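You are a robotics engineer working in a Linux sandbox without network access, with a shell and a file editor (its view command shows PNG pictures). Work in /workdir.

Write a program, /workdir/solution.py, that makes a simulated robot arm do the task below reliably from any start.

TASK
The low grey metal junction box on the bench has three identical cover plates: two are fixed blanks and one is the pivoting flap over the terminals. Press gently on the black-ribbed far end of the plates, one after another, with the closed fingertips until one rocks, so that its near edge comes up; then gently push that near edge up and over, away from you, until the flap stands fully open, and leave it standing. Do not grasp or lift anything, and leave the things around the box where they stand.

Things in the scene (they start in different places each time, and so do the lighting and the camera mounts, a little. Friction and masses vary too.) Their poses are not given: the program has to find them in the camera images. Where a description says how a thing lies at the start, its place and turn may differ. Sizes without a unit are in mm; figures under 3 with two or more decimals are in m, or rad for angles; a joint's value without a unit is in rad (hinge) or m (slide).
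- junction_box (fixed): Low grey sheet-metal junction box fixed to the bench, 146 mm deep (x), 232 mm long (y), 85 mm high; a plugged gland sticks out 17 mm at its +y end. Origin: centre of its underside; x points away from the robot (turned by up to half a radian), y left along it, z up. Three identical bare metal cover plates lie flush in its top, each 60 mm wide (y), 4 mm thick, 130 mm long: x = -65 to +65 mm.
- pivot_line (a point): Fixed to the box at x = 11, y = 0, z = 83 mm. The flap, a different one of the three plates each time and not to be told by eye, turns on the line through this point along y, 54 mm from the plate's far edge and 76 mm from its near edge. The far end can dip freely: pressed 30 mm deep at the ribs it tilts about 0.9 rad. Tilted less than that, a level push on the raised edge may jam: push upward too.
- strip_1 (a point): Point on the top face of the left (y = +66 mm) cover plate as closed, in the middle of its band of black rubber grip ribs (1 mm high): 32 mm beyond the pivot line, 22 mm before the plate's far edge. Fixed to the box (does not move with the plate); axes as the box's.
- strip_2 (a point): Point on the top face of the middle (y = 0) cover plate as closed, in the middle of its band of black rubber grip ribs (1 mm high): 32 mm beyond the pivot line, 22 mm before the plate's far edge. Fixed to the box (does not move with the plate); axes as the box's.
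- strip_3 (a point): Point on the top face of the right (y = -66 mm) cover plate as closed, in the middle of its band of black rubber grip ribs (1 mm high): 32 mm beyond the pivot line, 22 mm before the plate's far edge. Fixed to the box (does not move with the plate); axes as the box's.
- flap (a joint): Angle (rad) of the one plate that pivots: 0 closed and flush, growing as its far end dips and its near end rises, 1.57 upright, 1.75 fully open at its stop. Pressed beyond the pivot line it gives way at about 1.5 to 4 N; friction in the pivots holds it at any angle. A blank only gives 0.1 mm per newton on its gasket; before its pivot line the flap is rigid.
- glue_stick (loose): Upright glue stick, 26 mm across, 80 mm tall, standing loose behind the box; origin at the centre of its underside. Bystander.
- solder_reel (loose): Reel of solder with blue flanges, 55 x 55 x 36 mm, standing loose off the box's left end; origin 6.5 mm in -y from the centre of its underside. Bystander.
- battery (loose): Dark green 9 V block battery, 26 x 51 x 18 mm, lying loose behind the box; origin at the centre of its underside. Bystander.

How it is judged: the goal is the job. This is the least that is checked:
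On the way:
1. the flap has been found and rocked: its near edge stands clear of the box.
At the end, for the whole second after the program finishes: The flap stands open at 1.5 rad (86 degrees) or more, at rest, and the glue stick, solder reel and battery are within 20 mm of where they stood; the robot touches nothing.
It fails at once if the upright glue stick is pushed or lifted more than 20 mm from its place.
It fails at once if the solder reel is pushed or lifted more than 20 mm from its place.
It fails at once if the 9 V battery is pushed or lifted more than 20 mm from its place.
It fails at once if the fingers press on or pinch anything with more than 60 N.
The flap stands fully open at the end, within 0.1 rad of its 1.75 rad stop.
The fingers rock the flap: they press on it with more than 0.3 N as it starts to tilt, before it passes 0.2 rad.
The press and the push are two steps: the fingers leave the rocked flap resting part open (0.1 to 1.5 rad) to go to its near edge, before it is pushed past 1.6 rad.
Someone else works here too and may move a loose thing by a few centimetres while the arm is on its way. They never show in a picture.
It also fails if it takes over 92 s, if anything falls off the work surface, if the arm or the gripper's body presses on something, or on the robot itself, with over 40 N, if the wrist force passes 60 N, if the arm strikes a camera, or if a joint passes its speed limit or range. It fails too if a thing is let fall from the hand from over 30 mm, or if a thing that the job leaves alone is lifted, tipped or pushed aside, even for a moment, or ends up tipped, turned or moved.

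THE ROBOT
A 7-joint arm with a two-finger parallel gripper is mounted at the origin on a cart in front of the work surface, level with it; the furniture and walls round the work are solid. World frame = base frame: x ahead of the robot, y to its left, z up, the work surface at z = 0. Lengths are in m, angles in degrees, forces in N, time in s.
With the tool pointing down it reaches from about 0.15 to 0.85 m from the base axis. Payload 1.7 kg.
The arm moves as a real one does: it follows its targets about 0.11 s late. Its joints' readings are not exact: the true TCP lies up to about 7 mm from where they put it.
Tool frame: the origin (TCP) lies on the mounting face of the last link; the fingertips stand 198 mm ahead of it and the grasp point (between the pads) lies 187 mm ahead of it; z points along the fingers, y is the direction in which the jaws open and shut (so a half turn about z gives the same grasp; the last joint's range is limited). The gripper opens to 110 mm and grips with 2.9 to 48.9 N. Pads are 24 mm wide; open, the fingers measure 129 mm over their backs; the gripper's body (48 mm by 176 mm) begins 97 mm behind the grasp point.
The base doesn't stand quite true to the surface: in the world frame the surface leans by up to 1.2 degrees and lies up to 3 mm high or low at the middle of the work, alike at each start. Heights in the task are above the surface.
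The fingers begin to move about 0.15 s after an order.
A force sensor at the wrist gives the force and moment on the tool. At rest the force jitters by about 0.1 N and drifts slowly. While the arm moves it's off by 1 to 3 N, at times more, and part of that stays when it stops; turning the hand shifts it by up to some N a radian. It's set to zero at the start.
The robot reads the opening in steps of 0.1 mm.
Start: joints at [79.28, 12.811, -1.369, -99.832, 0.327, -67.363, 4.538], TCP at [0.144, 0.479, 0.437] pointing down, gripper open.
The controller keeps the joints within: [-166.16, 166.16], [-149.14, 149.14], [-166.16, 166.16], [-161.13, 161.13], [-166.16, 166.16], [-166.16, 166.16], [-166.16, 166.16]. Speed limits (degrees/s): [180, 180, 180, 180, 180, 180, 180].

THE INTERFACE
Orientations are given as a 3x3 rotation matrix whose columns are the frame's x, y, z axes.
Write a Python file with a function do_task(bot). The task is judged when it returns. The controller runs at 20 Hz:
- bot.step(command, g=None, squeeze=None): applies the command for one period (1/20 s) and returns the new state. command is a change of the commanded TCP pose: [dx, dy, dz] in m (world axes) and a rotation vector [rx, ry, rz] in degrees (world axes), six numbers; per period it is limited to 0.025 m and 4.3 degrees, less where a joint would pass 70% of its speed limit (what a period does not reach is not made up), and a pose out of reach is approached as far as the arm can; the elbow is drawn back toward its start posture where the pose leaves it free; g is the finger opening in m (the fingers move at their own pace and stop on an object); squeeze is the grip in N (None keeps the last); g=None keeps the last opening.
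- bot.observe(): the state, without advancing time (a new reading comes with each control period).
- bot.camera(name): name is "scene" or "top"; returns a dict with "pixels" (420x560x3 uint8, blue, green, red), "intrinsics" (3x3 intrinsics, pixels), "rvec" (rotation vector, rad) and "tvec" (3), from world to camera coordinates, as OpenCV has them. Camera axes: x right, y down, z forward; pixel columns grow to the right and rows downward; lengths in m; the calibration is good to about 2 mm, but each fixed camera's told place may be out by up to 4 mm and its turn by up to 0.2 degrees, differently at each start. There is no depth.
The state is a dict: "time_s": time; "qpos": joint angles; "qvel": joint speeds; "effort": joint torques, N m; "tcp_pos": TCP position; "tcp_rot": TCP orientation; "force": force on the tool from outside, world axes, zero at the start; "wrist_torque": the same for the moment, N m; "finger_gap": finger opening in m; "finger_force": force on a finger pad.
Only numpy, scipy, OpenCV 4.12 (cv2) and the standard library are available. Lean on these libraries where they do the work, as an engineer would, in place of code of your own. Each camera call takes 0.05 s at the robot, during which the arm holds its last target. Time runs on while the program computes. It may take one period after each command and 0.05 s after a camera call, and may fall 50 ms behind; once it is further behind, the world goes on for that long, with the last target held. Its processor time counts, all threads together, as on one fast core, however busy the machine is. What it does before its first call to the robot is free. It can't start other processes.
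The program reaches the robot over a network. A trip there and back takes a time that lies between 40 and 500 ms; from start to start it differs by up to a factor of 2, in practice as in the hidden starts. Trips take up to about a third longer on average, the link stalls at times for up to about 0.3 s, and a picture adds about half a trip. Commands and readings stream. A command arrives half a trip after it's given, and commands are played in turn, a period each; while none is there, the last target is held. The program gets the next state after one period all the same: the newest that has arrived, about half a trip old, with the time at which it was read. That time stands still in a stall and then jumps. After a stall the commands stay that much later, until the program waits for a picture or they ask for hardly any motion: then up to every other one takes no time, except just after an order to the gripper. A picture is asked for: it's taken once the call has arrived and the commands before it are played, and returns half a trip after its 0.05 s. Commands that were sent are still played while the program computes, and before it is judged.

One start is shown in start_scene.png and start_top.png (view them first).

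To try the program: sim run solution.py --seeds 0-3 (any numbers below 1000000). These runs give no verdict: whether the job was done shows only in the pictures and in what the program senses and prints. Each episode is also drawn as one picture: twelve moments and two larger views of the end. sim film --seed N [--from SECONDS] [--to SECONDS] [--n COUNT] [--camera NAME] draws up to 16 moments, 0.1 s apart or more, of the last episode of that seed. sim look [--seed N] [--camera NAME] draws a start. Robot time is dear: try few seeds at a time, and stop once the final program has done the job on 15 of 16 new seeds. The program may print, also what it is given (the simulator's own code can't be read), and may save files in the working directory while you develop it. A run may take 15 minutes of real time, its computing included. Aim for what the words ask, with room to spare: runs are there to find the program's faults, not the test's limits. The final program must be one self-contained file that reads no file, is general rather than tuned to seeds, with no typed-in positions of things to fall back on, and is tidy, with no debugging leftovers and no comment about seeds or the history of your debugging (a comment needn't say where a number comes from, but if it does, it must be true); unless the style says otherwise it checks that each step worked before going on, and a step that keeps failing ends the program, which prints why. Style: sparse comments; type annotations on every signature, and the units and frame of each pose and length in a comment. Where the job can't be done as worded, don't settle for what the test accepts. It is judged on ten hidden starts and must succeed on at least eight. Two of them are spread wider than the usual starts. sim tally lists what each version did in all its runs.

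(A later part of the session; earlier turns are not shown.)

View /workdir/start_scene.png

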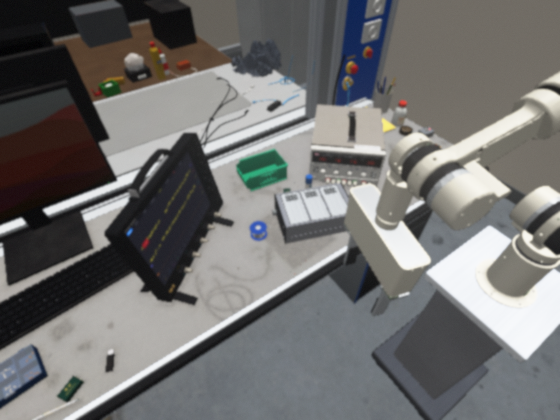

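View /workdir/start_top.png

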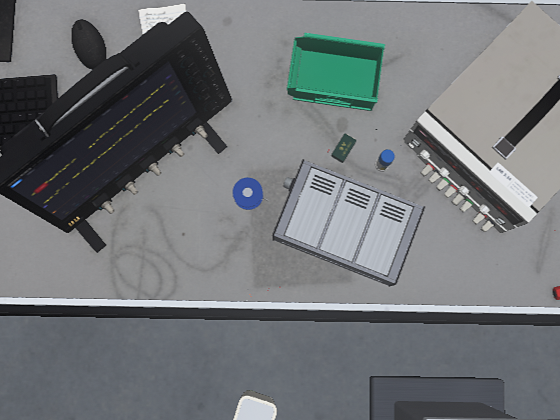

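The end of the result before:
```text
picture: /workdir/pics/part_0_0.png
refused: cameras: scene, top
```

```bash
cd /workdir; cat > solution.py <<'E'
"""Find the pivoting flap of the junction box by pressing, then push it fully open.

Lengths are in m, angles in rad and forces in N. "World" is the robot's base frame. "Box" is
the junction box's frame: origin under its centre, x away from the robot, y left, z up.
"""
from dataclasses import dataclass
from typing import Any, Iterator

import cv2
import numpy as np
from scipy.optimize import minimize
from scipy.spatial.transform import Rotation, Slerp

Camera = dict[str, Any]

# Box frame, m.
LID_Z = 0.085
PLATE_YS = (0.066, 0.0, -0.066)
PLATE_HALF_LENGTH, PLATE_HALF_WIDTH, PLATE_HALF_THICKNESS = 0.065, 0.030, 0.002
PIVOT_X, PIVOT_Z = 0.011, 0.083
NEAR_ARM = 0.076
STRIP_X = 0.043
RIB_XS = STRIP_X + 0.007 * (np.arange(4) - 1.5)
RIB_HALF_LENGTH, RIB_HALF_WIDTH, RIB_TOP_Z = 0.020, 0.0015, 0.086
TRAVEL_Z = 0.190  # fingertips clear the upright flap
LOOKOUT_X = -0.200  # the hand hides no part of the lid

# Flap angles, rad.
STOP_ANGLE = 1.75
MIN_ROCKED_ANGLE = 0.55
MIN_OPEN_ANGLE = 1.67

# Tool frame, m.
TIP_OFFSET = np.array([0.0, 0.0, 0.198])
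TIP_HALF_THICKNESS = 0.0095
# Tool axes in the box frame: pointing down, with the thin side of the closed fingers along x.
TOOL_IN_BOX = Rotation.from_matrix([[0, 1, 0], [1, 0, 0], [0, 0, -1]])

PERIOD = 0.05  # s
HEIGHT_DOUBT = 0.013  # m, how far the lid may be from its nominal height before it is touched
PRESS_DEPTH = 0.028  # m below the rib tops
# How far a command may run ahead of the last reading, m. It bounds the force of a contact
# that the network has not reported yet.
CAREFUL_LEAD, FREE_LEAD = 0.0012, 0.004
TOUCH_FORCE, BLANK_FORCE, STOP_FORCE, JAM_FORCE = 0.2, 9.0, 5.0, 12.0  # N
MIN_MATCH = 0.6  # least correlation of a picture with its model


class TaskError(Exception):
    """A step kept failing."""


@dataclass
class Box:
    """Pose of the box in the world frame: x, y, z in m, yaw in rad."""

    x: float
    y: float
    yaw: float
    z: float = 0.0

    @property
    def rot(self) -> Rotation:
        return Rotation.from_euler("z", self.yaw)

    def to_world(self, points: Any) -> np.ndarray:
        """Box frame to world frame, m, for an array of shape (..., 3)."""
        return np.asarray(points) @ self.rot.as_matrix().T + (self.x, self.y, self.z)

    def from_world(self, point: np.ndarray) -> np.ndarray:
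        """World frame to box frame, m."""
        return self.rot.inv().apply(point - (self.x, self.y, self.z))


def project(cam: Camera, points: np.ndarray) -> np.ndarray:
    """Pixel coordinates of world points (..., 3), m."""
    rot = cv2.Rodrigues(np.asarray(cam["rvec"], float))[0]
    rays = (points @ rot.T + np.ravel(cam["tvec"])) @ np.asarray(cam["intrinsics"]).T
    return (rays[..., :2] / rays[..., 2:]).astype(np.float32)


def grey(cam: Camera, blur_px: float) -> np.ndarray:
    image = cv2.cvtColor(cam["pixels"], cv2.COLOR_BGR2GRAY).astype(np.float32)
    return cv2.GaussianBlur(image, (0, 0), blur_px)


def sample(image: np.ndarray, cam: Camera, points: np.ndarray) -> np.ndarray:
    """Brightness seen at a grid (rows, columns, 3) of world points, m."""
    return cv2.remap(image, project(cam, points), None, cv2.INTER_LINEAR,
                     borderMode=cv2.BORDER_REPLICATE)


def correlation(seen: np.ndarray, model: np.ndarray) -> float:
    return float(cv2.matchTemplate(seen, model, cv2.TM_CCOEFF_NORMED)[0, 0])


def lid_model(pitch: float, blur: float) -> tuple[np.ndarray, np.ndarray]:
    """Grid of points on the closed lid (box frame, m) and their brightness; pitch, blur in m."""
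    fine = 0.00025
    x, y = np.mgrid[-0.07:0.07:561j, -0.11:0.11:881j]
    off_centre = np.min([np.abs(y - plate_y) for plate_y in PLATE_YS], axis=0)
    outside = np.maximum(np.abs(x) - PLATE_HALF_LENGTH, off_centre - PLATE_HALF_WIDTH)
    off_rib = np.min([np.abs(x - rib_x) for rib_x in RIB_XS], axis=0)
    rib = (off_rib < RIB_HALF_WIDTH) & (off_centre < RIB_HALF_LENGTH)
    shade = np.select([rib, outside < 0, outside < 0.0015], [0.0, 1.0, 0.3], 0.7)
    shade = cv2.GaussianBlur(shade.astype(np.float32), (0, 0), blur / fine)
    every = np.s_[::round(pitch / fine), ::round(pitch / fine)]
    return np.dstack([x, y, np.full_like(x, LID_Z)])[every], shade[every]


def search_box(cam: Camera) -> Box:
    """Coarse pose of the box, by matching the lid's pattern over the arm's reach."""
    pitch = 0.003
    points, shade = lid_model(pitch, 0.002)
    image = grey(cam, 1.0)
    x, y = np.mgrid[-0.4:0.4:pitch, -0.5:0.5:pitch]
    plane = np.dstack([x, y, np.full_like(x, LID_Z)])
    candidates = []
    for yaw in np.linspace(-0.75, 0.75, 26):
        area = Box(0.5, 0.3, yaw)
        scores = cv2.matchTemplate(sample(image, cam, area.to_world(plane)), shade,
                                   cv2.TM_CCOEFF_NORMED)
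        _, score, _, (col, row) = cv2.minMaxLoc(scores)
        origin = area.to_world(plane[row, col] - points[0, 0])
        candidates.append((score, origin[0], origin[1], yaw))
    return Box(*max(candidates)[1:])


def refine_box(cam: Camera, box: Box, blur: float, blur_px: float) -> tuple[Box, float]:
    """The best pose near the given one, and its correlation; blur in m on the lid."""
    points, shade = lid_model(0.002, blur)
    image = grey(cam, blur_px)

    def mismatch(pose: np.ndarray) -> float:
        return -correlation(sample(image, cam, Box(*pose).to_world(points)), shade)

    simplex = np.vstack([np.zeros(3), np.diag([0.002, 0.002, 0.02])]) + (box.x, box.y, box.yaw)
    fit = minimize(mismatch, simplex[0], method="Nelder-Mead",
                   options={"initial_simplex": simplex, "xatol": 1e-4, "fatol": 1e-3})
    return Box(*fit.x), -fit.fun


def locate_box(bot: Any) -> Box:
    for _ in range(3):
        cam = bot.camera("top")
        box, _ = refine_box(cam, search_box(cam), 0.002, 1.0)
        box, score = refine_box(cam, box, 0.0008, 0.3)
        if score > MIN_MATCH:
            return box
    raise TaskError("the junction box was not found in the top picture")


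def turn_flap(points: Any, angle: float) -> np.ndarray:
    """Where points (..., 3) of the closed flap lie at a flap angle; box frame, m, rad."""
    pivot = np.array([PIVOT_X, 0.0, PIVOT_Z])
    return (np.asarray(points) - pivot) @ Rotation.from_euler("y", angle).as_matrix().T + pivot


def rocked_angle(cam: Camera, box: Box, plate_y: float) -> tuple[float, float]:
    """Angle (rad) of a plate whose ribbed face is in view from above, and the correlation."""
    points, shade = lid_model(0.001, 0.0012)
    face = np.ix_(np.abs(points[:, 0, 0]) < PLATE_HALF_LENGTH - 0.003,
                  np.abs(points[0, :, 1] - plate_y) < RIB_HALF_LENGTH + 0.002)
    image = grey(cam, 0.3)
    angles = np.arange(0.0, 1.35, 0.01)
    scores = [correlation(sample(image, cam, box.to_world(turn_flap(points[face], angle))),
                          shade[face]) for angle in angles]
    return float(angles[np.argmax(scores)]), max(scores)


class Arm:
    """Streams fingertip poses to the robot. Positions are in the world frame, m."""

    def __init__(self, bot: Any) -> None:
        self.bot = bot
        self.state = bot.observe()
        self.adopt_reading()

    def adopt_reading(self) -> None:
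        self.target = self.tip
        self.rot = Rotation.from_matrix(self.state["tcp_rot"])

    @property
    def tip(self) -> np.ndarray:
        return self.state["tcp_pos"] + self.state["tcp_rot"] @ TIP_OFFSET

    def step(self, target: np.ndarray, rot: Rotation | None = None) -> None:
        rot = self.rot if rot is None else rot
        shift = target - rot.apply(TIP_OFFSET) - (self.target - self.rot.apply(TIP_OFFSET))
        turn = (rot * self.rot.inv()).as_rotvec(degrees=True)
        self.state = self.bot.step([*shift, *turn], g=0.0)
        self.target, self.rot = target, rot

    def glide(self, goal: np.ndarray, speed: float = 0.2, rot: Rotation | None = None) -> None:
        """Send a smooth straight move at a mean speed in m/s, without waiting for it."""
        rot = self.rot if rot is None else rot
        start, turn = self.target, Slerp([0, 1], Rotation.concatenate([self.rot, rot]))
        duration = max(np.linalg.norm(goal - start) / speed,
                       (rot * self.rot.inv()).magnitude() / 0.6, 0.4)
        for u in np.linspace(0, 1, int(duration / PERIOD) + 1)[1:]:
            share = u * u * (3 - 2 * u)
            self.step(start + share * (goal - start), turn(share))

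    def settle(self) -> bool:
        """Hold until the readings show the arm at rest on its target."""
        calm = 0
        for _ in range(int(2.5 / PERIOD)):
            self.step(self.target)
            calm = calm + 1 if np.linalg.norm(self.tip - self.target) < 0.0006 else 0
            if calm >= 3:
                return True
        return False

    def go(self, goal: np.ndarray, speed: float = 0.2, rot: Rotation | None = None) -> None:
        """Glide to a goal and check that the arm arrives."""
        rot = self.rot if rot is None else rot
        for _ in range(3):
            self.glide(goal, speed, rot)
            if self.settle():
                return
            self.adopt_reading()
        raise TaskError(f"the fingertips did not reach {np.round(goal, 3)}")

    def creep(self, goal: np.ndarray, lead: float, speed: float = 0.012) -> Iterator[None]:
        """Head for a goal at up to speed (m/s), never commanding more than lead (m) beyond
        the last reading. Yields every period, until the reading shows the goal reached."""
        start = self.target
        length = float(np.linalg.norm(goal - start))
        direction = (goal - start) / max(length, 1e-9)
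        sent = 0.0
        for _ in range(int((2.0 + length / min(lead, speed)) / PERIOD)):
            reached = (self.tip - start) @ direction
            if reached > length - 0.0004:
                return
            sent = max(sent, min(sent + speed * PERIOD, reached + lead, length))
            self.step(start + sent * direction)
            yield
        raise TaskError("the arm does not follow its commands")

    def resting_force(self) -> np.ndarray:
        """Mean wrist force (N, world axes) over a short hold."""
        readings = []
        for _ in range(4):
            self.step(self.target)
            readings.append(self.state["force"])
        return np.mean(readings, axis=0)


def close_fingers(arm: Arm) -> None:
    for _ in range(int(3.0 / PERIOD)):
        if arm.state["finger_gap"] < 0.002:
            return
        arm.step(arm.target)
    raise TaskError("the fingers did not close")


def press(arm: Arm, box: Box, x: float, plate_y: float, doubt: float) -> bool:
    """Press a plate at (x, plate_y), box frame, m, and tell whether it gave way.

    The search starts doubt (m) above the ribs; box.z is corrected to the height they are felt at.
    """
    arm.go(box.to_world([x, plate_y, RIB_TOP_Z + doubt]), speed=0.1)
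    zero = arm.resting_force()
    idle_pad = arm.state["finger_force"]

    def load() -> float:
        return float(np.linalg.norm(arm.state["force"] - zero))

    for _ in arm.creep(box.to_world([x, plate_y, RIB_TOP_Z - HEIGHT_DOUBT - 0.005]), CAREFUL_LEAD):
        if arm.state["finger_force"] > idle_pad + TOUCH_FORCE or load() > STOP_FORCE:
            break
    else:
        raise TaskError("no plate was felt where the picture shows one")
    box.z = arm.tip[2] - RIB_TOP_Z

    for _ in arm.creep(box.to_world([x, plate_y, RIB_TOP_Z - 0.004]), CAREFUL_LEAD * 0.75):
        if load() > BLANK_FORCE:
            arm.glide(box.to_world([x, plate_y, RIB_TOP_Z + 0.010]))
            return False
    for _ in arm.creep(box.to_world([x, plate_y, RIB_TOP_Z - PRESS_DEPTH]), FREE_LEAD):
        if load() > JAM_FORCE:
            break
    return True


def look(arm: Arm, box: Box, plate_y: float) -> Camera:
    """Rise clear of the flap, draw back and take a picture from above."""
    x = box.from_world(arm.target)[0]
    arm.glide(box.to_world([x, plate_y, TRAVEL_Z]), speed=0.12)
    arm.go(box.to_world([LOOKOUT_X, plate_y, TRAVEL_Z]))
    return arm.bot.camera("top")


def rock_flap(arm: Arm, seen: Box, felt: Box) -> tuple[float, float]:
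    """Press the plates in turn; return the flap's y (box frame, m) and its angle (rad)."""
    doubt = HEIGHT_DOUBT
    for x in (STRIP_X, STRIP_X - 0.006, STRIP_X + 0.006):
        for plate_y in PLATE_YS:
            if press(arm, felt, x, plate_y, doubt):
                angle, score = rocked_angle(look(arm, felt, plate_y), seen, plate_y)
                print(f"plate at y = {plate_y * 1000:+.0f} mm rocked to {angle:.2f} rad {score:.2f}")
                return plate_y, angle
            doubt = 0.004
    raise TaskError("none of the plates gave way")


def pushing_point(angle: float, plate_y: float, overlap: float) -> np.ndarray:
    """Fingertip position (box frame, m) at which the upright fingers touch the flap at an
    angle (rad) from the robot's side, reaching overlap (m) below its near edge."""
    under = PIVOT_Z - PLATE_HALF_THICKNESS
    edge = turn_flap([-PLATE_HALF_LENGTH, plate_y, under], angle)
    lean = max(0.0, np.tan(angle - np.pi / 2)) if angle > np.pi / 2 else 0.0
    return edge - (TIP_HALF_THICKNESS + overlap * lean, 0.0, overlap)


def push_open(arm: Arm, box: Box, plate_y: float, angle: float) -> None:
    """Carry the near edge along its arc from an angle (rad) until the stop is felt."""
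    start = pushing_point(angle, plate_y, 0.022) - (0.016, 0.0, 0.004)
    arm.glide(box.to_world([start[0] - 0.01, plate_y, TRAVEL_Z]))
    arm.go(box.to_world(start), speed=0.1)
    zero = arm.resting_force()
    ahead = box.rot.apply([1.0, 0.0, 0.0])
    angles = np.linspace(angle, 1.5, 4)
    for a, overlap in zip(angles, np.linspace(0.022, 0.015, 4)):
        for _ in arm.creep(box.to_world(pushing_point(a, plate_y, overlap)), 0.008, 0.02):
            if np.linalg.norm(arm.state["force"] - zero) > JAM_FORCE:
                raise TaskError("jam")
    end = pushing_point(STOP_ANGLE, plate_y, 0.015) + (0.014, 0.0, 0.0)
    for _ in arm.creep(box.to_world(end), 0.002):
        if (zero - arm.state["force"]) @ ahead > STOP_FORCE:
            print("stop", box.from_world(arm.tip) - pushing_point(STOP_ANGLE, plate_y, 0.015))
            break
    arm.glide(arm.target - 0.025 * ahead, speed=0.05)


def open_flap(bot: Any) -> None:
    seen = locate_box(bot)
    felt = Box(seen.x, seen.y, seen.yaw)
    arm = Arm(bot)
    arm.glide(felt.to_world([STRIP_X, PLATE_YS[0], TRAVEL_Z]), rot=felt.rot * TOOL_IN_BOX)
    close_fingers(arm)
    plate_y, angle = rock_flap(arm, seen, felt)
    push_open(arm, felt, plate_y, angle)
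    look(arm, felt, plate_y)
    print(seen, felt)


def do_task(bot: Any) -> None:
    try:
        open_flap(bot)
    except TaskError as error:
        print(f"stopped: {error}")
E
cat > hook.py <<'E'

import pickle as _pk, sys as _sys
_real=do_task
class _B:
    def __init__(s,b): s.b=b; s.log=[]; s.cams=[]
    def observe(s): return s.b.observe()
    def camera(s,n):
        c=s.b.camera(n); s.cams.append((n,c)); return c
    def step(s,c,g=None,squeeze=None):
        st=s.b.step(c,g,squeeze); f=_sys._getframe(2); s.log.append((f.f_code.co_name+'/'+f.f_back.f_code.co_name,np.array(c),st)); return st
def do_task(bot):
    b=_B(bot)
    try: _real(b)
    finally:
        b.camera('scene')
        key='%d'%(abs(b.cams[0][1]['tvec'][0])*1e6%1e4)
        _pk.dump((b.log,b.cams),open(f'data/r{key}.pkl','wb')); print('key',key)
E
cat solution.py hook.py > dev.py; sim run dev.py --seeds 0-2
```

```text
seed 0: ran (32.31 s, 0.27 s of it while the program computed)
  peaks (forces smoothed over 0.04 s; joint_speed as a share of its limit): {'wrist_N': 13.85, 'joint_speed': 0.26}
  printed:
    plate at y = +66 mm rocked to 0.78 rad 0.96
    stopped: jam
    key 1351
seed 1: ran (17.66 s, 0.28 s of it while the program computed)
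  peaks (forces smoothed over 0.04 s; joint_speed as a share of its limit): {'wrist_N': 7.0, 'joint_speed': 0.26}
  printed:
    stopped: the arm does not follow its commands
    key 3401
seed 2: ran (19.77 s, 0.19 s of it while the program computed)
  peaks (forces smoothed over 0.04 s; joint_speed as a share of its limit): {'wrist_N': 7.21, 'joint_speed': 0.17}
  printed:
    stopped: the arm does not follow its commands
    key 6354
seed 0 drawn, picture: /workdir/pics/film_6_0.png
seed 1 drawn, picture: /workdir/pics/film_6_1.png
seed 2 drawn, picture: /workdir/pics/film_6_2.png
3 run
```

```bash
cd /workdir; cat > show.py <<'E'
import pickle,numpy as np,sys
np.set_printoptions(precision=2,suppress=True,linewidth=200)
log,cams=pickle.load(open(f'data/r{sys.argv[1]}.pkl','rb'))
t0,t1,k=float(sys.argv[2]),float(sys.argv[3]),int(sys.argv[4])
cum=np.cumsum([l[1][:3] for l in log],0)+log[0][2]['tcp_pos']
for i,(n,c,s) in list(enumerate(log))[::k]:
    if t0<=s['time_s']<=t1: print(n,round(s['time_s'],2),(s['tcp_pos']+s['tcp_rot'][:,2]*.198)*1e3,(cum[i]-s['tcp_pos'])*1e3,s['force'],s['wrist_torque'],round(s['finger_force'],2),round(s['finger_gap']*1e3,1))
E
python3 show.py 1351 26 33 2; echo; python3 show.py 3401 7 15 3
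```

View /workdir/pics/film_6_0.png

```text
glide/push_open 26.06 [266.03 330.87 183.84] [101.22  -3.68   0.01] [-0.42  0.02  0.36] [-0.   -0.   -0.01] 0.0 0.5
glide/push_open 26.13 [266.03 330.89 183.85] [117.61  -4.28   0.  ] [-0.56  0.13 -0.18] [ 0.02  0.04 -0.01] 0.0 0.5
glide/go 26.23 [266.1  330.92 183.86] [120.02  -4.4   -0.91] [-0.63 -0.08  0.07] [ 0.01  0.04 -0.  ] 0.0 0.5
glide/go 26.29 [267.36 331.27 183.91] [119.55  -4.66  -7.53] [-1.65  0.42 -0.51] [0.   0.11 0.  ] 0.0 0.5
glide/go 26.39 [279.24 331.29 184.23] [109.09  -4.63 -19.16] [-0.68 -1.76  0.43] [-0.    0.11  0.02] 0.0 0.5
glide/go 26.46 [294.18 330.99 184.39] [ 95.98  -4.34 -33.47] [-1.07  0.   -0.05] [0.01 0.07 0.02] 0.0 0.5
glide/go 26.56 [322.31 330.04 184.31] [ 69.78  -3.51 -48.49] [-0.03  0.19 -0.24] [-0.02  0.02  0.  ] 0.0 0.5
glide/go 26.74 [371.54 327.72 183.67] [ 22.39  -1.46 -62.01] [-0.19 -0.65 -0.29] [ 0.02 -0.06  0.  ] 0.0 0.5
glide/go 26.82 [383.66 326.9  183.29] [ 11.66  -0.77 -72.94] [-0.33 -0.54 -0.22] [-0.   -0.09  0.01] 0.0 0.5
glide/go 26.91 [386.48 326.13 182.23] [  9.38  -0.16 -78.44] [-0.86  0.05 -0.59] [-0.04  0.04  0.  ] 0.0 0.5
settle/go 26.92 [386.55 326.09 182.07] [  9.41  -0.13 -79.19] [-0.46  0.07 -0.11] [-0.03  0.01  0.01] 0.0 0.5
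settle/go 27.13 [388.77 326.71 163.74] [  7.56  -0.3  -60.86] [-0.1   0.12  0.45] [0.01 0.02 0.01] 0.0 0.5
settle/go 27.23 [390.02 326.53 150.17] [  6.09  -0.3  -47.29] [-0.46  0.1   0.01] [ 0.02  0.02 -0.02] 0.0 0.5
settle/go 27.32 [391.72 326.25 134.95] [  4.25  -0.17 -32.07] [ 0.39  1.25 -0.59] [ 0.01  0.03 -0.  ] 0.0 0.5
settle/go 27.46 [393.76 325.94 116.74] [  2.06  -0.01 -13.86] [-0.72  0.32  0.03] [ 0.01  0.03 -0.01] 0.0 0.5
settle/go 27.56 [394.92 325.83 107.13] [ 0.83  0.04 -4.25] [-0.38  0.21 -0.84] [ 0.    0.01 -0.  ] 0.0 0.5
settle/go 27.66 [395.49 325.81 102.98] [ 0.23  0.08 -0.1 ] [-0.46  0.51 -0.61] [0.01 0.02 0.  ] 0.0 0.5
settle/go 27.71 [395.69 325.98 102.73] [0.11 0.02 0.14] [-0.85  0.29  0.03] [ 0.    0.03 -0.01] 0.0 0.5
resting_force/push_open 27.77 [395.81 326.18 102.7 ] [ 0.03 -0.07  0.17] [-0.4   0.38 -0.07] [0.   0.01 0.02] 0.0 0.5
resting_force/push_open 27.93 [395.85 326.41 102.66] [-0.01 -0.19  0.22] [-0.98 -0.02 -0.03] [ 0.02  0.02 -0.  ] 0.0 0.5
creep/push_open 28.06 [395.88 326.26 102.59] [ 1.92 -0.19  0.78] [-0.39  0.1  -0.05] [-0.    0.02  0.02] 0.0 0.5
creep/push_open 28.16 [395.9  326.2  102.68] [ 3.87 -0.2   1.17] [-0.61  0.2  -0.26] [0.02 0.03 0.01] 0.0 0.5
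creep/push_open 28.2 [395.93 326.18 102.74] [ 5.8  -0.25  1.6 ] [-0.8   0.2  -0.46] [0.   0.02 0.  ] 0.0 0.5
creep/push_open 28.3 [395.97 326.16 102.82] [ 7.69 -0.3   1.99] [-0.72  0.4  -0.17] [-0.01  0.03 -0.  ] 0.0 0.5
creep/push_open 28.42 [395.98 326.14 102.86] [ 7.74 -0.28  1.95] [-1.01  0.38  0.11] [0.01 0.02 0.01] 0.0 0.5
creep/push_open 28.42 [395.98 326.14 102.86] [ 7.74 -0.28  1.96] [-1.01  0.38  0.11] [0.01 0.02 0.01] 0.0 0.5
creep/push_open 28.42 [395.98 326.14 102.86] [ 7.74 -0.28  1.96] [-1.01  0.38  0.11] [0.01 0.02 0.01] 0.0 0.5
creep/push_open 28.75 [399.88 326.01 104.42] [5.06 0.02 0.64] [-0.9   0.27  0.11] [0.02 0.02 0.  ] 0.0 0.5
creep/push_open 28.82 [401.38 326.   104.67] [ 5.48 -0.06  0.87] [-0.84  0.1  -0.43] [ 0.01  0.02 -0.  ] 0.0 0.5
creep/push_open 28.91 [402.03 325.93 104.61] [ 6.72 -0.12  1.43] [-0.67  0.49 -0.06] [0.03 0.02 0.  ] 0.0 0.5
creep/push_open 29.06 [403.29 325.84 104.77] [ 6.62 -0.18  1.59] [-0.48  0.59  0.22] [ 0.02 -0.   -0.  ] 0.0 0.5
creep/push_open 29.15 [403.89 325.89 104.87] [ 7.74 -0.27  1.9 ] [-0.3  -0.09 -0.14] [0.01 0.01 0.  ] 0.0 0.5
creep/push_open 29.23 [404.05 325.79 104.9 ] [ 7.58 -0.23  1.9 ] [-1.07 -0.53 -0.39] [-0.    0.03 -0.01] 0.0 0.5
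creep/push_open 29.35 [406.28 325.81 105.49] [ 5.7  -0.24  1.38] [-0.44  0.35  0.69] [0.02 0.01 0.  ] 0.0 0.5
creep/push_open 29.45 [407.98 325.7  105.97] [ 3.87 -0.2   0.91] [-3.74  0.91  2.09] [0.15 0.58 0.03] 1.65 0.5
creep/push_open 29.56 [408.53 325.72 106.38] [ 2.93 -0.39  0.49] [-7.3   0.32  4.97] [0.01 1.24 0.02] 3.34 0.5
creep/push_open 29.64 [409.03 325.7  106.82] [ 2.22 -0.47  0.06] [-8.93 -0.12  6.88] [-0.09  1.6  -0.  ] 4.37 0.5
creep/push_open 29.74 [409.29 325.68 107.07] [ 1.86 -0.48 -0.19] [-9.05 -0.29  7.76] [-0.11  1.66  0.01] 4.58 0.5
creep/push_open 29.79 [409.31 325.69 107.09] [ 1.82 -0.49 -0.21] [-9.54 -0.31  7.51] [-0.12  1.66 -0.  ] 4.58 0.5
creep/push_open 29.89 [409.35 325.69 107.15] [ 1.76 -0.48 -0.27] [-9.33 -0.45  7.77] [-0.12  1.68 -0.  ] 4.59 0.5
creep/push_open 30.0 [409.4  325.7  107.18] [ 1.68 -0.48 -0.3 ] [-9.55 -0.58  7.87] [-0.15  1.69  0.  ] 4.64 0.5

creep/press 7.02 [545.25 469.13  92.35] [-0.03  0.   -1.1 ] [0.56 0.69 0.34] [ 0.01 -0.01 -0.01] 0.0 0.5
creep/press 7.16 [545.28 469.15  92.04] [-0.04 -0.   -1.08] [ 0.31  0.74 -0.15] [ 0.02  0.01 -0.01] 0.0 0.5
creep/press 7.34 [545.26 469.13  91.34] [-0.03  0.01 -1.  ] [0.09 0.71 0.19] [-0.  0. -0.] 0.0 0.5
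creep/press 7.43 [545.25 469.13  91.1 ] [-0.02  0.   -1.2 ] [0.39 0.52 0.49] [ 0.01  0.01 -0.01] 0.0 0.5
creep/press 7.62 [545.3  469.16  90.61] [-0.05 -0.01 -1.06] [-0.16  0.65 -0.04] [0.01 0.   0.01] 0.0 0.5
creep/press 7.78 [545.26 469.12  89.98] [-0.03  0.01 -1.11] [0.26 0.11 0.29] [ 0.01  0.   -0.01] 0.0 0.5
creep/press 7.92 [545.28 469.13  89.86] [-0.05  0.01 -1.19] [0.24 0.29 0.38] [-0.    0.01 -0.01] 0.0 0.5
creep/press 8.06 [545.29 469.17  89.24] [-0.04 -0.01 -1.09] [0.02 0.82 0.66] [ 0.01  0.01 -0.01] 0.0 0.5
creep/press 8.22 [545.24 469.11  88.65] [-0.03  0.01 -1.16] [0.24 0.3  0.67] [-0.01 -0.01 -0.01] 0.0 0.5
creep/press 8.38 [545.3  469.17  88.44] [-0.05 -0.01 -1.05] [0.24 0.44 0.78] [ 0.    0.   -0.02] 0.0 0.5
creep/press 8.53 [545.27 469.14  87.7 ] [-0.04  0.01 -0.95] [0.16 0.46 0.5 ] [0.02 0.   0.  ] 0.0 0.5
creep/press 8.68 [545.25 469.11  87.37] [-0.04  0.02 -1.17] [0.17 0.55 0.37] [ 0.02  0.   -0.  ] 0.0 0.5
creep/press 8.83 [545.29 469.17  87.03] [-0.04 -0.01 -1.  ] [0.1  0.49 0.68] [ 0.02  0.   -0.01] 0.0 0.5
creep/press 8.99 [545.25 469.12  86.31] [-0.03  0.01 -1.  ] [0.12 0.67 0.19] [ 0.    0.01 -0.01] 0.0 0.5
creep/press 9.12 [545.26 469.13  86.07] [-0.03  0.01 -1.13] [-0.12  0.61  0.32] [0.01 0.01 0.  ] 0.0 0.5
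creep/press 9.29 [545.28 469.15  85.53] [-0.04 -0.   -1.02] [0.01 1.05 0.35] [ 0.01  0.01 -0.01] 0.0 0.5
creep/press 9.44 [545.24 469.12  84.99] [-0.02  0.01 -1.07] [-0.09  0.53  0.29] [-0.   -0.01  0.01] 0.0 0.5
creep/press 9.59 [545.28 469.16  84.69] [-0.04 -0.01 -1.07] [0.2  0.61 0.4 ] [ 0.01  0.01 -0.01] 0.0 0.5
creep/press 9.72 [545.27 469.15  84.18] [-0.04 -0.   -1.03] [0.51 0.33 0.31] [ 0.01 -0.01  0.01] 0.0 0.5
creep/press 9.89 [545.26 469.13  83.72] [-0.04  0.01 -1.09] [0.29 0.4  0.43] [ 0.03 -0.01 -0.  ] 0.0 0.5
creep/press 10.03 [545.28 469.15  83.42] [-0.04 -0.   -1.1 ] [0.1  0.45 0.29] [-0.    0.01  0.01] 0.0 0.5
creep/press 10.12 [545.28 469.15  83.1 ] [-0.04 -0.   -1.18] [0.14 0.53 0.68] [ 0.01  0.02 -0.  ] 0.0 0.5
creep/press 10.33 [545.26 469.13  82.37] [-0.03  0.01 -1.08] [0.36 0.33 0.09] [ 0.01 -0.01 -0.  ] 0.0 0.5
creep/press 10.49 [545.26 469.15  81.96] [-0.03 -0.01 -1.08] [0.3  0.37 0.19] [ 0.02 -0.01  0.  ] 0.0 0.5
creep/press 10.63 [545.29 469.15  81.62] [-0.05 -0.   -1.06] [0.18 0.34 1.54] [-0.02  0.07 -0.01] 0.75 0.5
creep/press 10.78 [545.29 469.16  81.46] [-0.03  0.   -0.9 ] [-0.33  0.12  2.85] [-0.1   0.19  0.  ] 1.43 0.5
creep/press 10.89 [545.31 469.17  81.33] [-0.03  0.   -0.86] [-0.92 -0.17  4.18] [-0.1   0.31  0.01] 2.01 0.5
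creep/press 11.06 [545.3  469.17  81.19] [-0.02  0.01 -0.87] [-1.28 -0.68  5.38] [-0.19  0.41  0.02] 2.62 0.5
creep/press 11.19 [545.3  469.16  81.15] [-0.03  0.01 -0.9 ] [-1.23 -0.55  5.57] [-0.19  0.4   0.03] 2.72 0.5
creep/press 11.38 [545.31 469.17  81.13] [-0.   -0.02 -0.88] [-1.07 -0.95  5.99] [-0.23  0.45  0.01] 2.89 0.5
creep/press 11.54 [545.29 469.18  81.11] [ 0.03 -0.03 -0.89] [-1.45 -0.89  6.1 ] [-0.25  0.45  0.01] 2.99 0.5
creep/press 11.68 [545.31 469.18  81.11] [ 0.02 -0.04 -0.91] [-1.1  -1.23  6.2 ] [-0.25  0.43  0.02] 3.01 0.5
creep/press 11.82 [545.31 469.18  81.09] [ 0.02 -0.03 -0.89] [-1.44 -1.08  6.1 ] [-0.21  0.5  -0.  ] 3.05 0.5
creep/press 11.97 [545.31 469.17  81.09] [ 0.01 -0.01 -0.91] [-1.68 -1.02  6.2 ] [-0.24  0.5   0.01] 3.09 0.5
creep/press 12.14 [545.31 469.17  81.08] [ 0.   -0.01 -0.91] [-1.69 -1.04  6.21] [-0.24  0.49  0.  ] 3.11 0.5
creep/press 12.27 [545.31 469.19  81.09] [-0.   -0.02 -0.91] [-1.43 -1.06  6.13] [-0.24  0.47  0.01] 3.12 0.5
creep/press 12.42 [545.31 469.17  81.08] [-0.   -0.01 -0.91] [-1.42 -1.33  6.51] [-0.23  0.49  0.02] 3.13 0.5
creep/press 12.59 [545.31 469.17  81.07] [-0.01  0.   -0.9 ] [-1.38 -0.7   6.46] [-0.23  0.49  0.01] 3.14 0.5
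creep/press 12.74 [545.31 469.17  81.07] [-0.01 -0.   -0.91] [-1.51 -1.23  6.57] [-0.24  0.48  0.02] 3.15 0.5
creep/press 12.88 [545.3  469.18  81.07] [-0.   -0.01 -0.91] [-1.34 -1.15  6.54] [-0.25  0.49  0.01] 3.16 0.5
creep/press 13.04 [545.31 469.18  81.07] [-0.01  0.   -0.92] [-1.47 -1.02  6.5 ] [-0.24  0.47  0.01] 3.17 0.5
creep/press 13.17 [545.3  469.18  81.07] [-0.02  0.   -0.91] [-1.54 -0.79  6.66] [-0.23  0.47 -0.01] 3.18 0.5
creep/press 13.28 [545.3  469.17  81.06] [-0.   -0.01 -0.9 ] [-1.76 -1.14  6.52] [-0.24  0.5   0.  ] 3.2 0.5
creep/press 13.43 [545.3  469.17  81.06] [-0.   -0.01 -0.91] [-1.38 -1.02  6.38] [-0.24  0.5   0.02] 3.2 0.5
creep/press 13.63 [545.3  469.17  81.05] [-0.   -0.01 -0.9 ] [-1.67 -1.29  6.49] [-0.23  0.49  0.01] 3.21 0.5
creep/press 13.78 [545.31 469.18  81.06] [-0.   -0.02 -0.92] [-1.59 -1.    6.61] [-0.25  0.49 -0.  ] 3.21 0.5
creep/press 13.94 [545.3  469.17  81.05] [ 0.   -0.02 -0.91] [-1.43 -1.11  6.5 ] [-0.24  0.49  0.01] 3.22 0.5
creep/press 14.09 [545.31 469.18  81.05] [ 0.   -0.02 -0.91] [-1.66 -1.16  6.83] [-0.24  0.5   0.02] 3.22 0.5
creep/press 14.2 [545.31 469.18  81.06] [ 0.   -0.03 -0.91] [-1.41 -0.95  6.56] [-0.25  0.49  0.02] 3.23 0.5
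creep/press 14.38 [545.3  469.19  81.05] [ 0.01 -0.04 -0.91] [-1.56 -0.96  6.72] [-0.26  0.48  0.  ] 3.23 0.5
creep/press 14.49 [545.31 469.17  81.05] [ 0.01 -0.03 -0.91] [-1.4  -1.15  7.01] [-0.25  0.47  0.01] 3.23 0.5
creep/press 14.69 [545.3  469.17  81.04] [ 0.02 -0.03 -0.9 ] [-1.49 -1.31  6.41] [-0.24  0.47  0.01] 3.24 0.5
creep/press 14.82 [545.31 469.17  81.05] [ 0.01 -0.03 -0.91] [-1.58 -1.34  6.55] [-0.26  0.47  0.02] 3.24 0.5
creep/press 14.98 [545.31 469.17  81.05] [ 0.01 -0.03 -0.92] [-1.41 -0.86  6.68] [-0.25  0.48  0.02] 3.24 0.5
```

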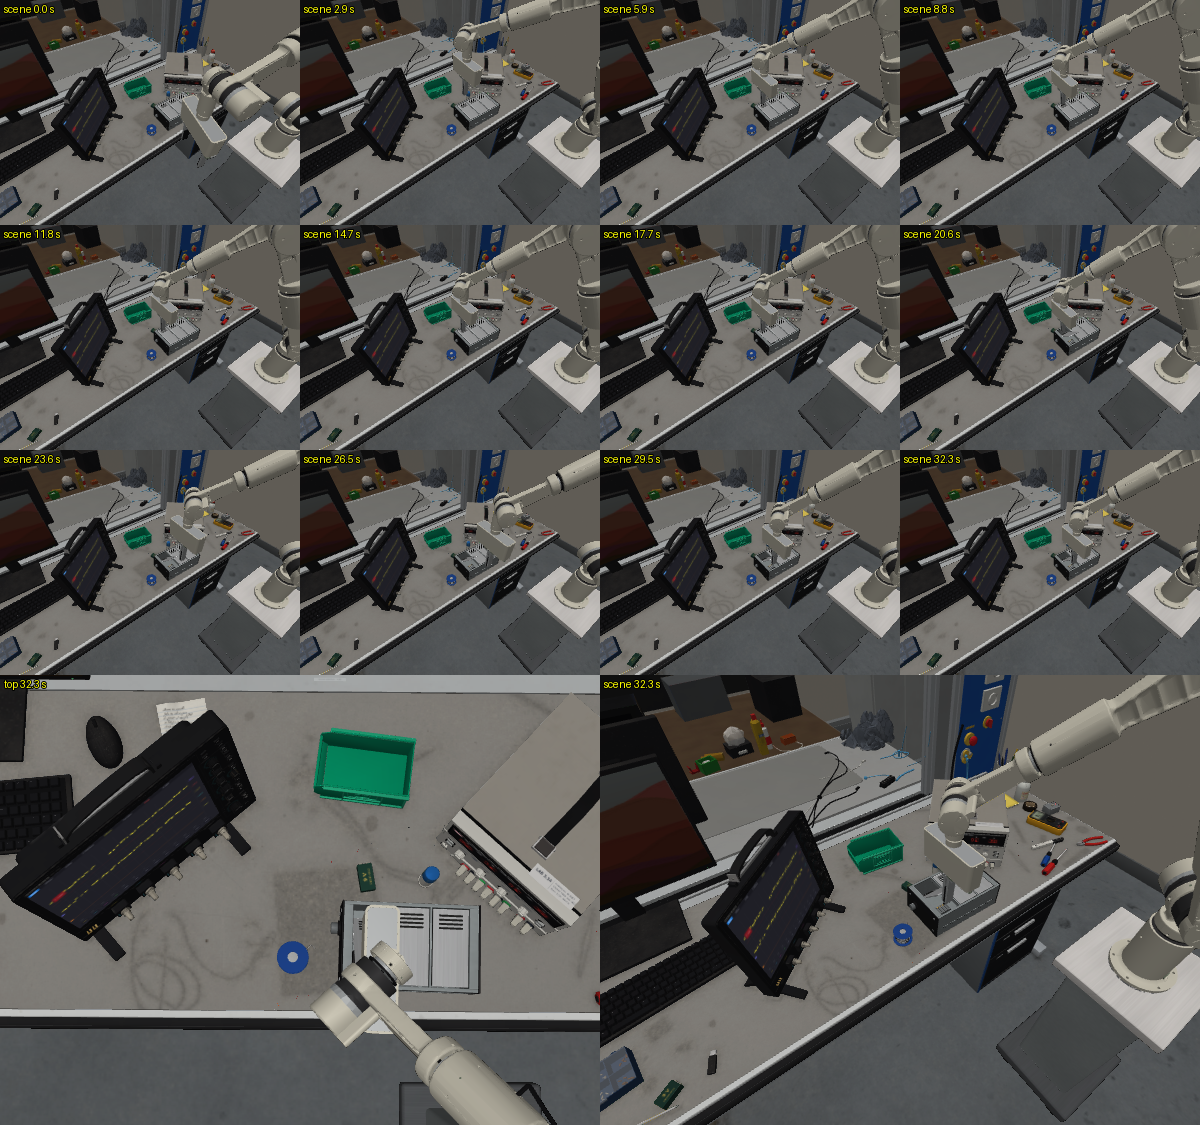

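```bash
cd /workdir; cat > ed.py <<'E'
import re
s=open('solution.py').read()
def between(a,b,new):
    global s
    i=s.index(a); j=s.index(b,i); s=s[:i]+new+s[j:]
s=s.replace("CAREFUL_LEAD, FREE_LEAD = 0.0012, 0.004","CAREFUL_LEAD, FREE_LEAD = 0.002, 0.005").replace("PRESS_DEPTH = 0.028","PRESS_DEPTH = 0.030")
between("    def creep(","    def resting_force",'''    def creep(self, waypoints: np.ndarray, lead: float, speed: float) -> Iterator[None]:
        """Follow waypoints at up to speed (m/s), never commanding more than lead (m) beyond
        the last reading. Yields every period, until the end is reached or progress stops."""
        corners = np.vstack([self.target, waypoints])
        marks = np.r_[0.0, np.cumsum(np.linalg.norm(np.diff(corners, axis=0), axis=1))]
        along = np.linspace(0.0, marks[-1], 1000)
        path = interp1d(marks, corners, axis=0)
        points = path(along)
        sent, best, best_time = 0.0, 0.0, self.state["time_s"]
        while best < marks[-1] - 0.001 and self.state["time_s"] < best_time + 2.0:
            reached = along[np.argmin(np.linalg.norm(points - self.tip, axis=1))]
            if reached > best + 0.0002:
                best, best_time = reached, self.state["time_s"]
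            sent = max(sent, min(sent + speed * PERIOD, reached + lead, marks[-1]))
            self.step(path(sent))
            yield

''')
s=s.replace("from scipy.optimize","from scipy.interpolate import interp1d\nfrom scipy.optimize")
between("    for _ in arm.creep(box.to_world([x, plate_y, RIB_TOP_Z - HEIGHT","def look(",'''    def down_to(depth: float, lead: float, speed: float) -> Iterator[None]:
        return arm.creep(box.to_world([x, plate_y, RIB_TOP_Z - depth]), lead, speed)

    for _ in down_to(HEIGHT_DOUBT + 0.005, CAREFUL_LEAD, 0.005):
        if arm.state["finger_force"] > idle_pad + TOUCH_FORCE or load() > STOP_FORCE:
            break
    else:
        raise TaskError("no plate was felt where the picture shows one")
    box.z = arm.tip[2] - RIB_TOP_Z

    for _ in down_to(0.005, CAREFUL_LEAD * 0.85, 0.004):
        if load() > BLANK_FORCE:
            break
    if box.from_world(arm.tip)[2] > RIB_TOP_Z - 0.003:
        arm.glide(box.to_world([x, plate_y, RIB_TOP_Z + 0.008]))
        return False
    for _ in down_to(PRESS_DEPTH, FREE_LEAD, 0.010):
        if load() > JAM_FORCE:
            break
    arm.settle()
    return True


''')
between("def rock_flap(","def open_flap",'''def align(box: Box, tip: np.ndarray, angle: float) -> None:
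    """Shift the box along its x axis so that the fingertips at tip (world, m) touch the
    ribbed face of the flap at an angle (rad). This cancels the camera's and the arm's offsets."""
    x, _, z = box.from_world(tip)
    face = (RIB_TOP_Z + LID_Z) / 2 - PIVOT_Z
    contact_x = PIVOT_X + (face - (z - PIVOT_Z) * np.cos(angle)) / np.sin(angle)
    shift = np.clip(x - TIP_HALF_THICKNESS - contact_x, -0.012, 0.012)
    print("shift", shift)
    box.x, box.y, _ = box.to_world([shift, 0.0, 0.0])


def rock_flap(arm: Arm, seen: Box, felt: Box) -> tuple[float, float]:
    """Press the plates in turn; return the flap's y (box frame, m) and its angle (rad)."""
    doubt = HEIGHT_DOUBT
    for x in (STRIP_X, STRIP_X - 0.006, STRIP_X + 0.006):
        for plate_y in PLATE_YS:
            if press(arm, felt, x, plate_y, doubt):
                deepest = arm.tip
                angle, score = rocked_angle(look(arm, felt, plate_y), seen, plate_y)
                print(f"plate at y = {plate_y * 1000:+.0f} mm rocked to {angle:.2f} rad {score:.2f}")
                align(felt, deepest, angle)
                return plate_y, angle
            doubt = 0.004
    raise TaskError("none of the plates gave way")


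def pushing_point(angle: float, plate_y: float, overlap: float) -> np.ndarray:
    """Fingertip position (box frame, m) at which the upright fingers touch the flap at an
    angle (rad) from the robot's side, reaching overlap (m) below its near edge."""
    edge = turn_flap([-PLATE_HALF_LENGTH, plate_y, PIVOT_Z - PLATE_HALF_THICKNESS], angle)
    lean = np.tan(max(0.0, angle - np.pi / 2))
    return edge - (TIP_HALF_THICKNESS + overlap * lean, 0.0, overlap)


def push_open(arm: Arm, box: Box, plate_y: float, angle: float) -> None:
    """Carry the near edge along its arc from an angle (rad) until the stop is felt."""
    # The fingers rise faster than the edge, so friction lifts the edge and cannot jam it.
    angles = np.linspace(angle, max(angle, 1.6), 12)
    overlaps = np.interp(angles, (0.7, 1.5), (0.030, 0.014))
    arc = np.array([pushing_point(a, plate_y, o) for a, o in zip(angles, overlaps)])
    start = arc[0] - (0.012, 0.0, 0.012)
    start[2] = max(start[2], LID_Z + 0.008)
    arm.glide(box.to_world([start[0] - 0.01, plate_y, TRAVEL_Z]))
    arm.go(box.to_world(start), speed=0.1)
    zero = arm.resting_force()
    ahead = box.rot.apply([1.0, 0.0, 0.0])
    for _ in arm.creep(box.to_world(arc), FREE_LEAD, 0.015):
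        if np.linalg.norm(arm.state["force"] - zero) > JAM_FORCE:
            print("jam")
            break
    else:
        beyond = pushing_point(STOP_ANGLE, plate_y, overlaps[-1]) + (0.012, 0.0, 0.0)
        for _ in arm.creep(box.to_world(beyond), CAREFUL_LEAD, 0.005):
            if (zero - arm.state["force"]) @ ahead > STOP_FORCE:
                print("stop", box.from_world(arm.tip) - pushing_point(STOP_ANGLE, plate_y, 0.014))
                break
    arm.glide(arm.target - 0.025 * ahead, speed=0.05)


''')
open('solution.py','w').write(s)
E
python3 ed.py; cat solution.py hook.py > dev.py; sim run dev.py --seeds 0-2
```

```text
seed 0: ran (44.78 s, 0.38 s of it while the program computed)
  peaks (forces smoothed over 0.04 s; joint_speed as a share of its limit): {'wrist_N': 9.19, 'joint_speed': 0.26}
  printed:
    plate at y = +66 mm rocked to 0.81 rad 0.95
    shift -0.00676898736540317
    stop [ 2.38229474e-03 -8.92586223e-05  3.17598181e-04]
    Box(x=np.float64(0.4634740036124993), y=np.float64(0.2576388215846645), yaw=np.float64(-0.036195387700557), z=0.0) Box(x=np.float64(0.456709449808816), y=np.float64(0.25788377421286424), yaw=np.float64(-0.036195387700557), z=np.float64(-0.006134693836214455))
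    key 1351
seed 1: ran (41.24 s, 0.41 s of it while the program computed)
  peaks (forces smoothed over 0.04 s; joint_speed as a share of its limit): {'wrist_N': 12.62, 'joint_speed': 0.26}
  printed:
    plate at y = -66 mm rocked to 0.90 rad 0.90
    shift -0.002234013596206799
    stop [ 1.76977833e-03 -6.89004717e-05  3.40822186e-04]
    Box(x=np.float64(0.5137136774191168), y=np.float64(0.39692847545850884), yaw=np.float64(0.16610746942611945), z=0.0) Box(x=np.float64(0.5115104131300116), y=np.float64(0.3965590932440069), yaw=np.float64(0.16610746942611945), z=np.float64(-0.006030041516886631))
    key 3401
seed 2: ran (48.92 s, 0.33 s of it while the program computed)
  peaks (forces smoothed over 0.04 s; joint_speed as a share of its limit): {'wrist_N': 13.5, 'joint_speed': 0.19}
  printed:
    plate at y = -66 mm rocked to 0.82 rad 0.94
    shift -0.005995808722530041
    stop [ 2.03700688e-03 -7.60521493e-05  3.24033779e-04]
    Box(x=np.float64(0.4919687520512787), y=np.float64(0.3784007025357848), yaw=np.float64(-0.2791643944640299), z=0.0) Box(x=np.float64(0.4862050649053159), y=np.float64(0.3800528625524389), yaw=np.float64(-0.2791643944640299), z=np.float64(-0.006538403003313514))
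    key 6354
seed 0 drawn, picture: /workdir/pics/film_9_0.png
seed 1 drawn, picture: /workdir/pics/film_9_1.png
seed 2 drawn, picture: /workdir/pics/film_9_2.png
3 run
```

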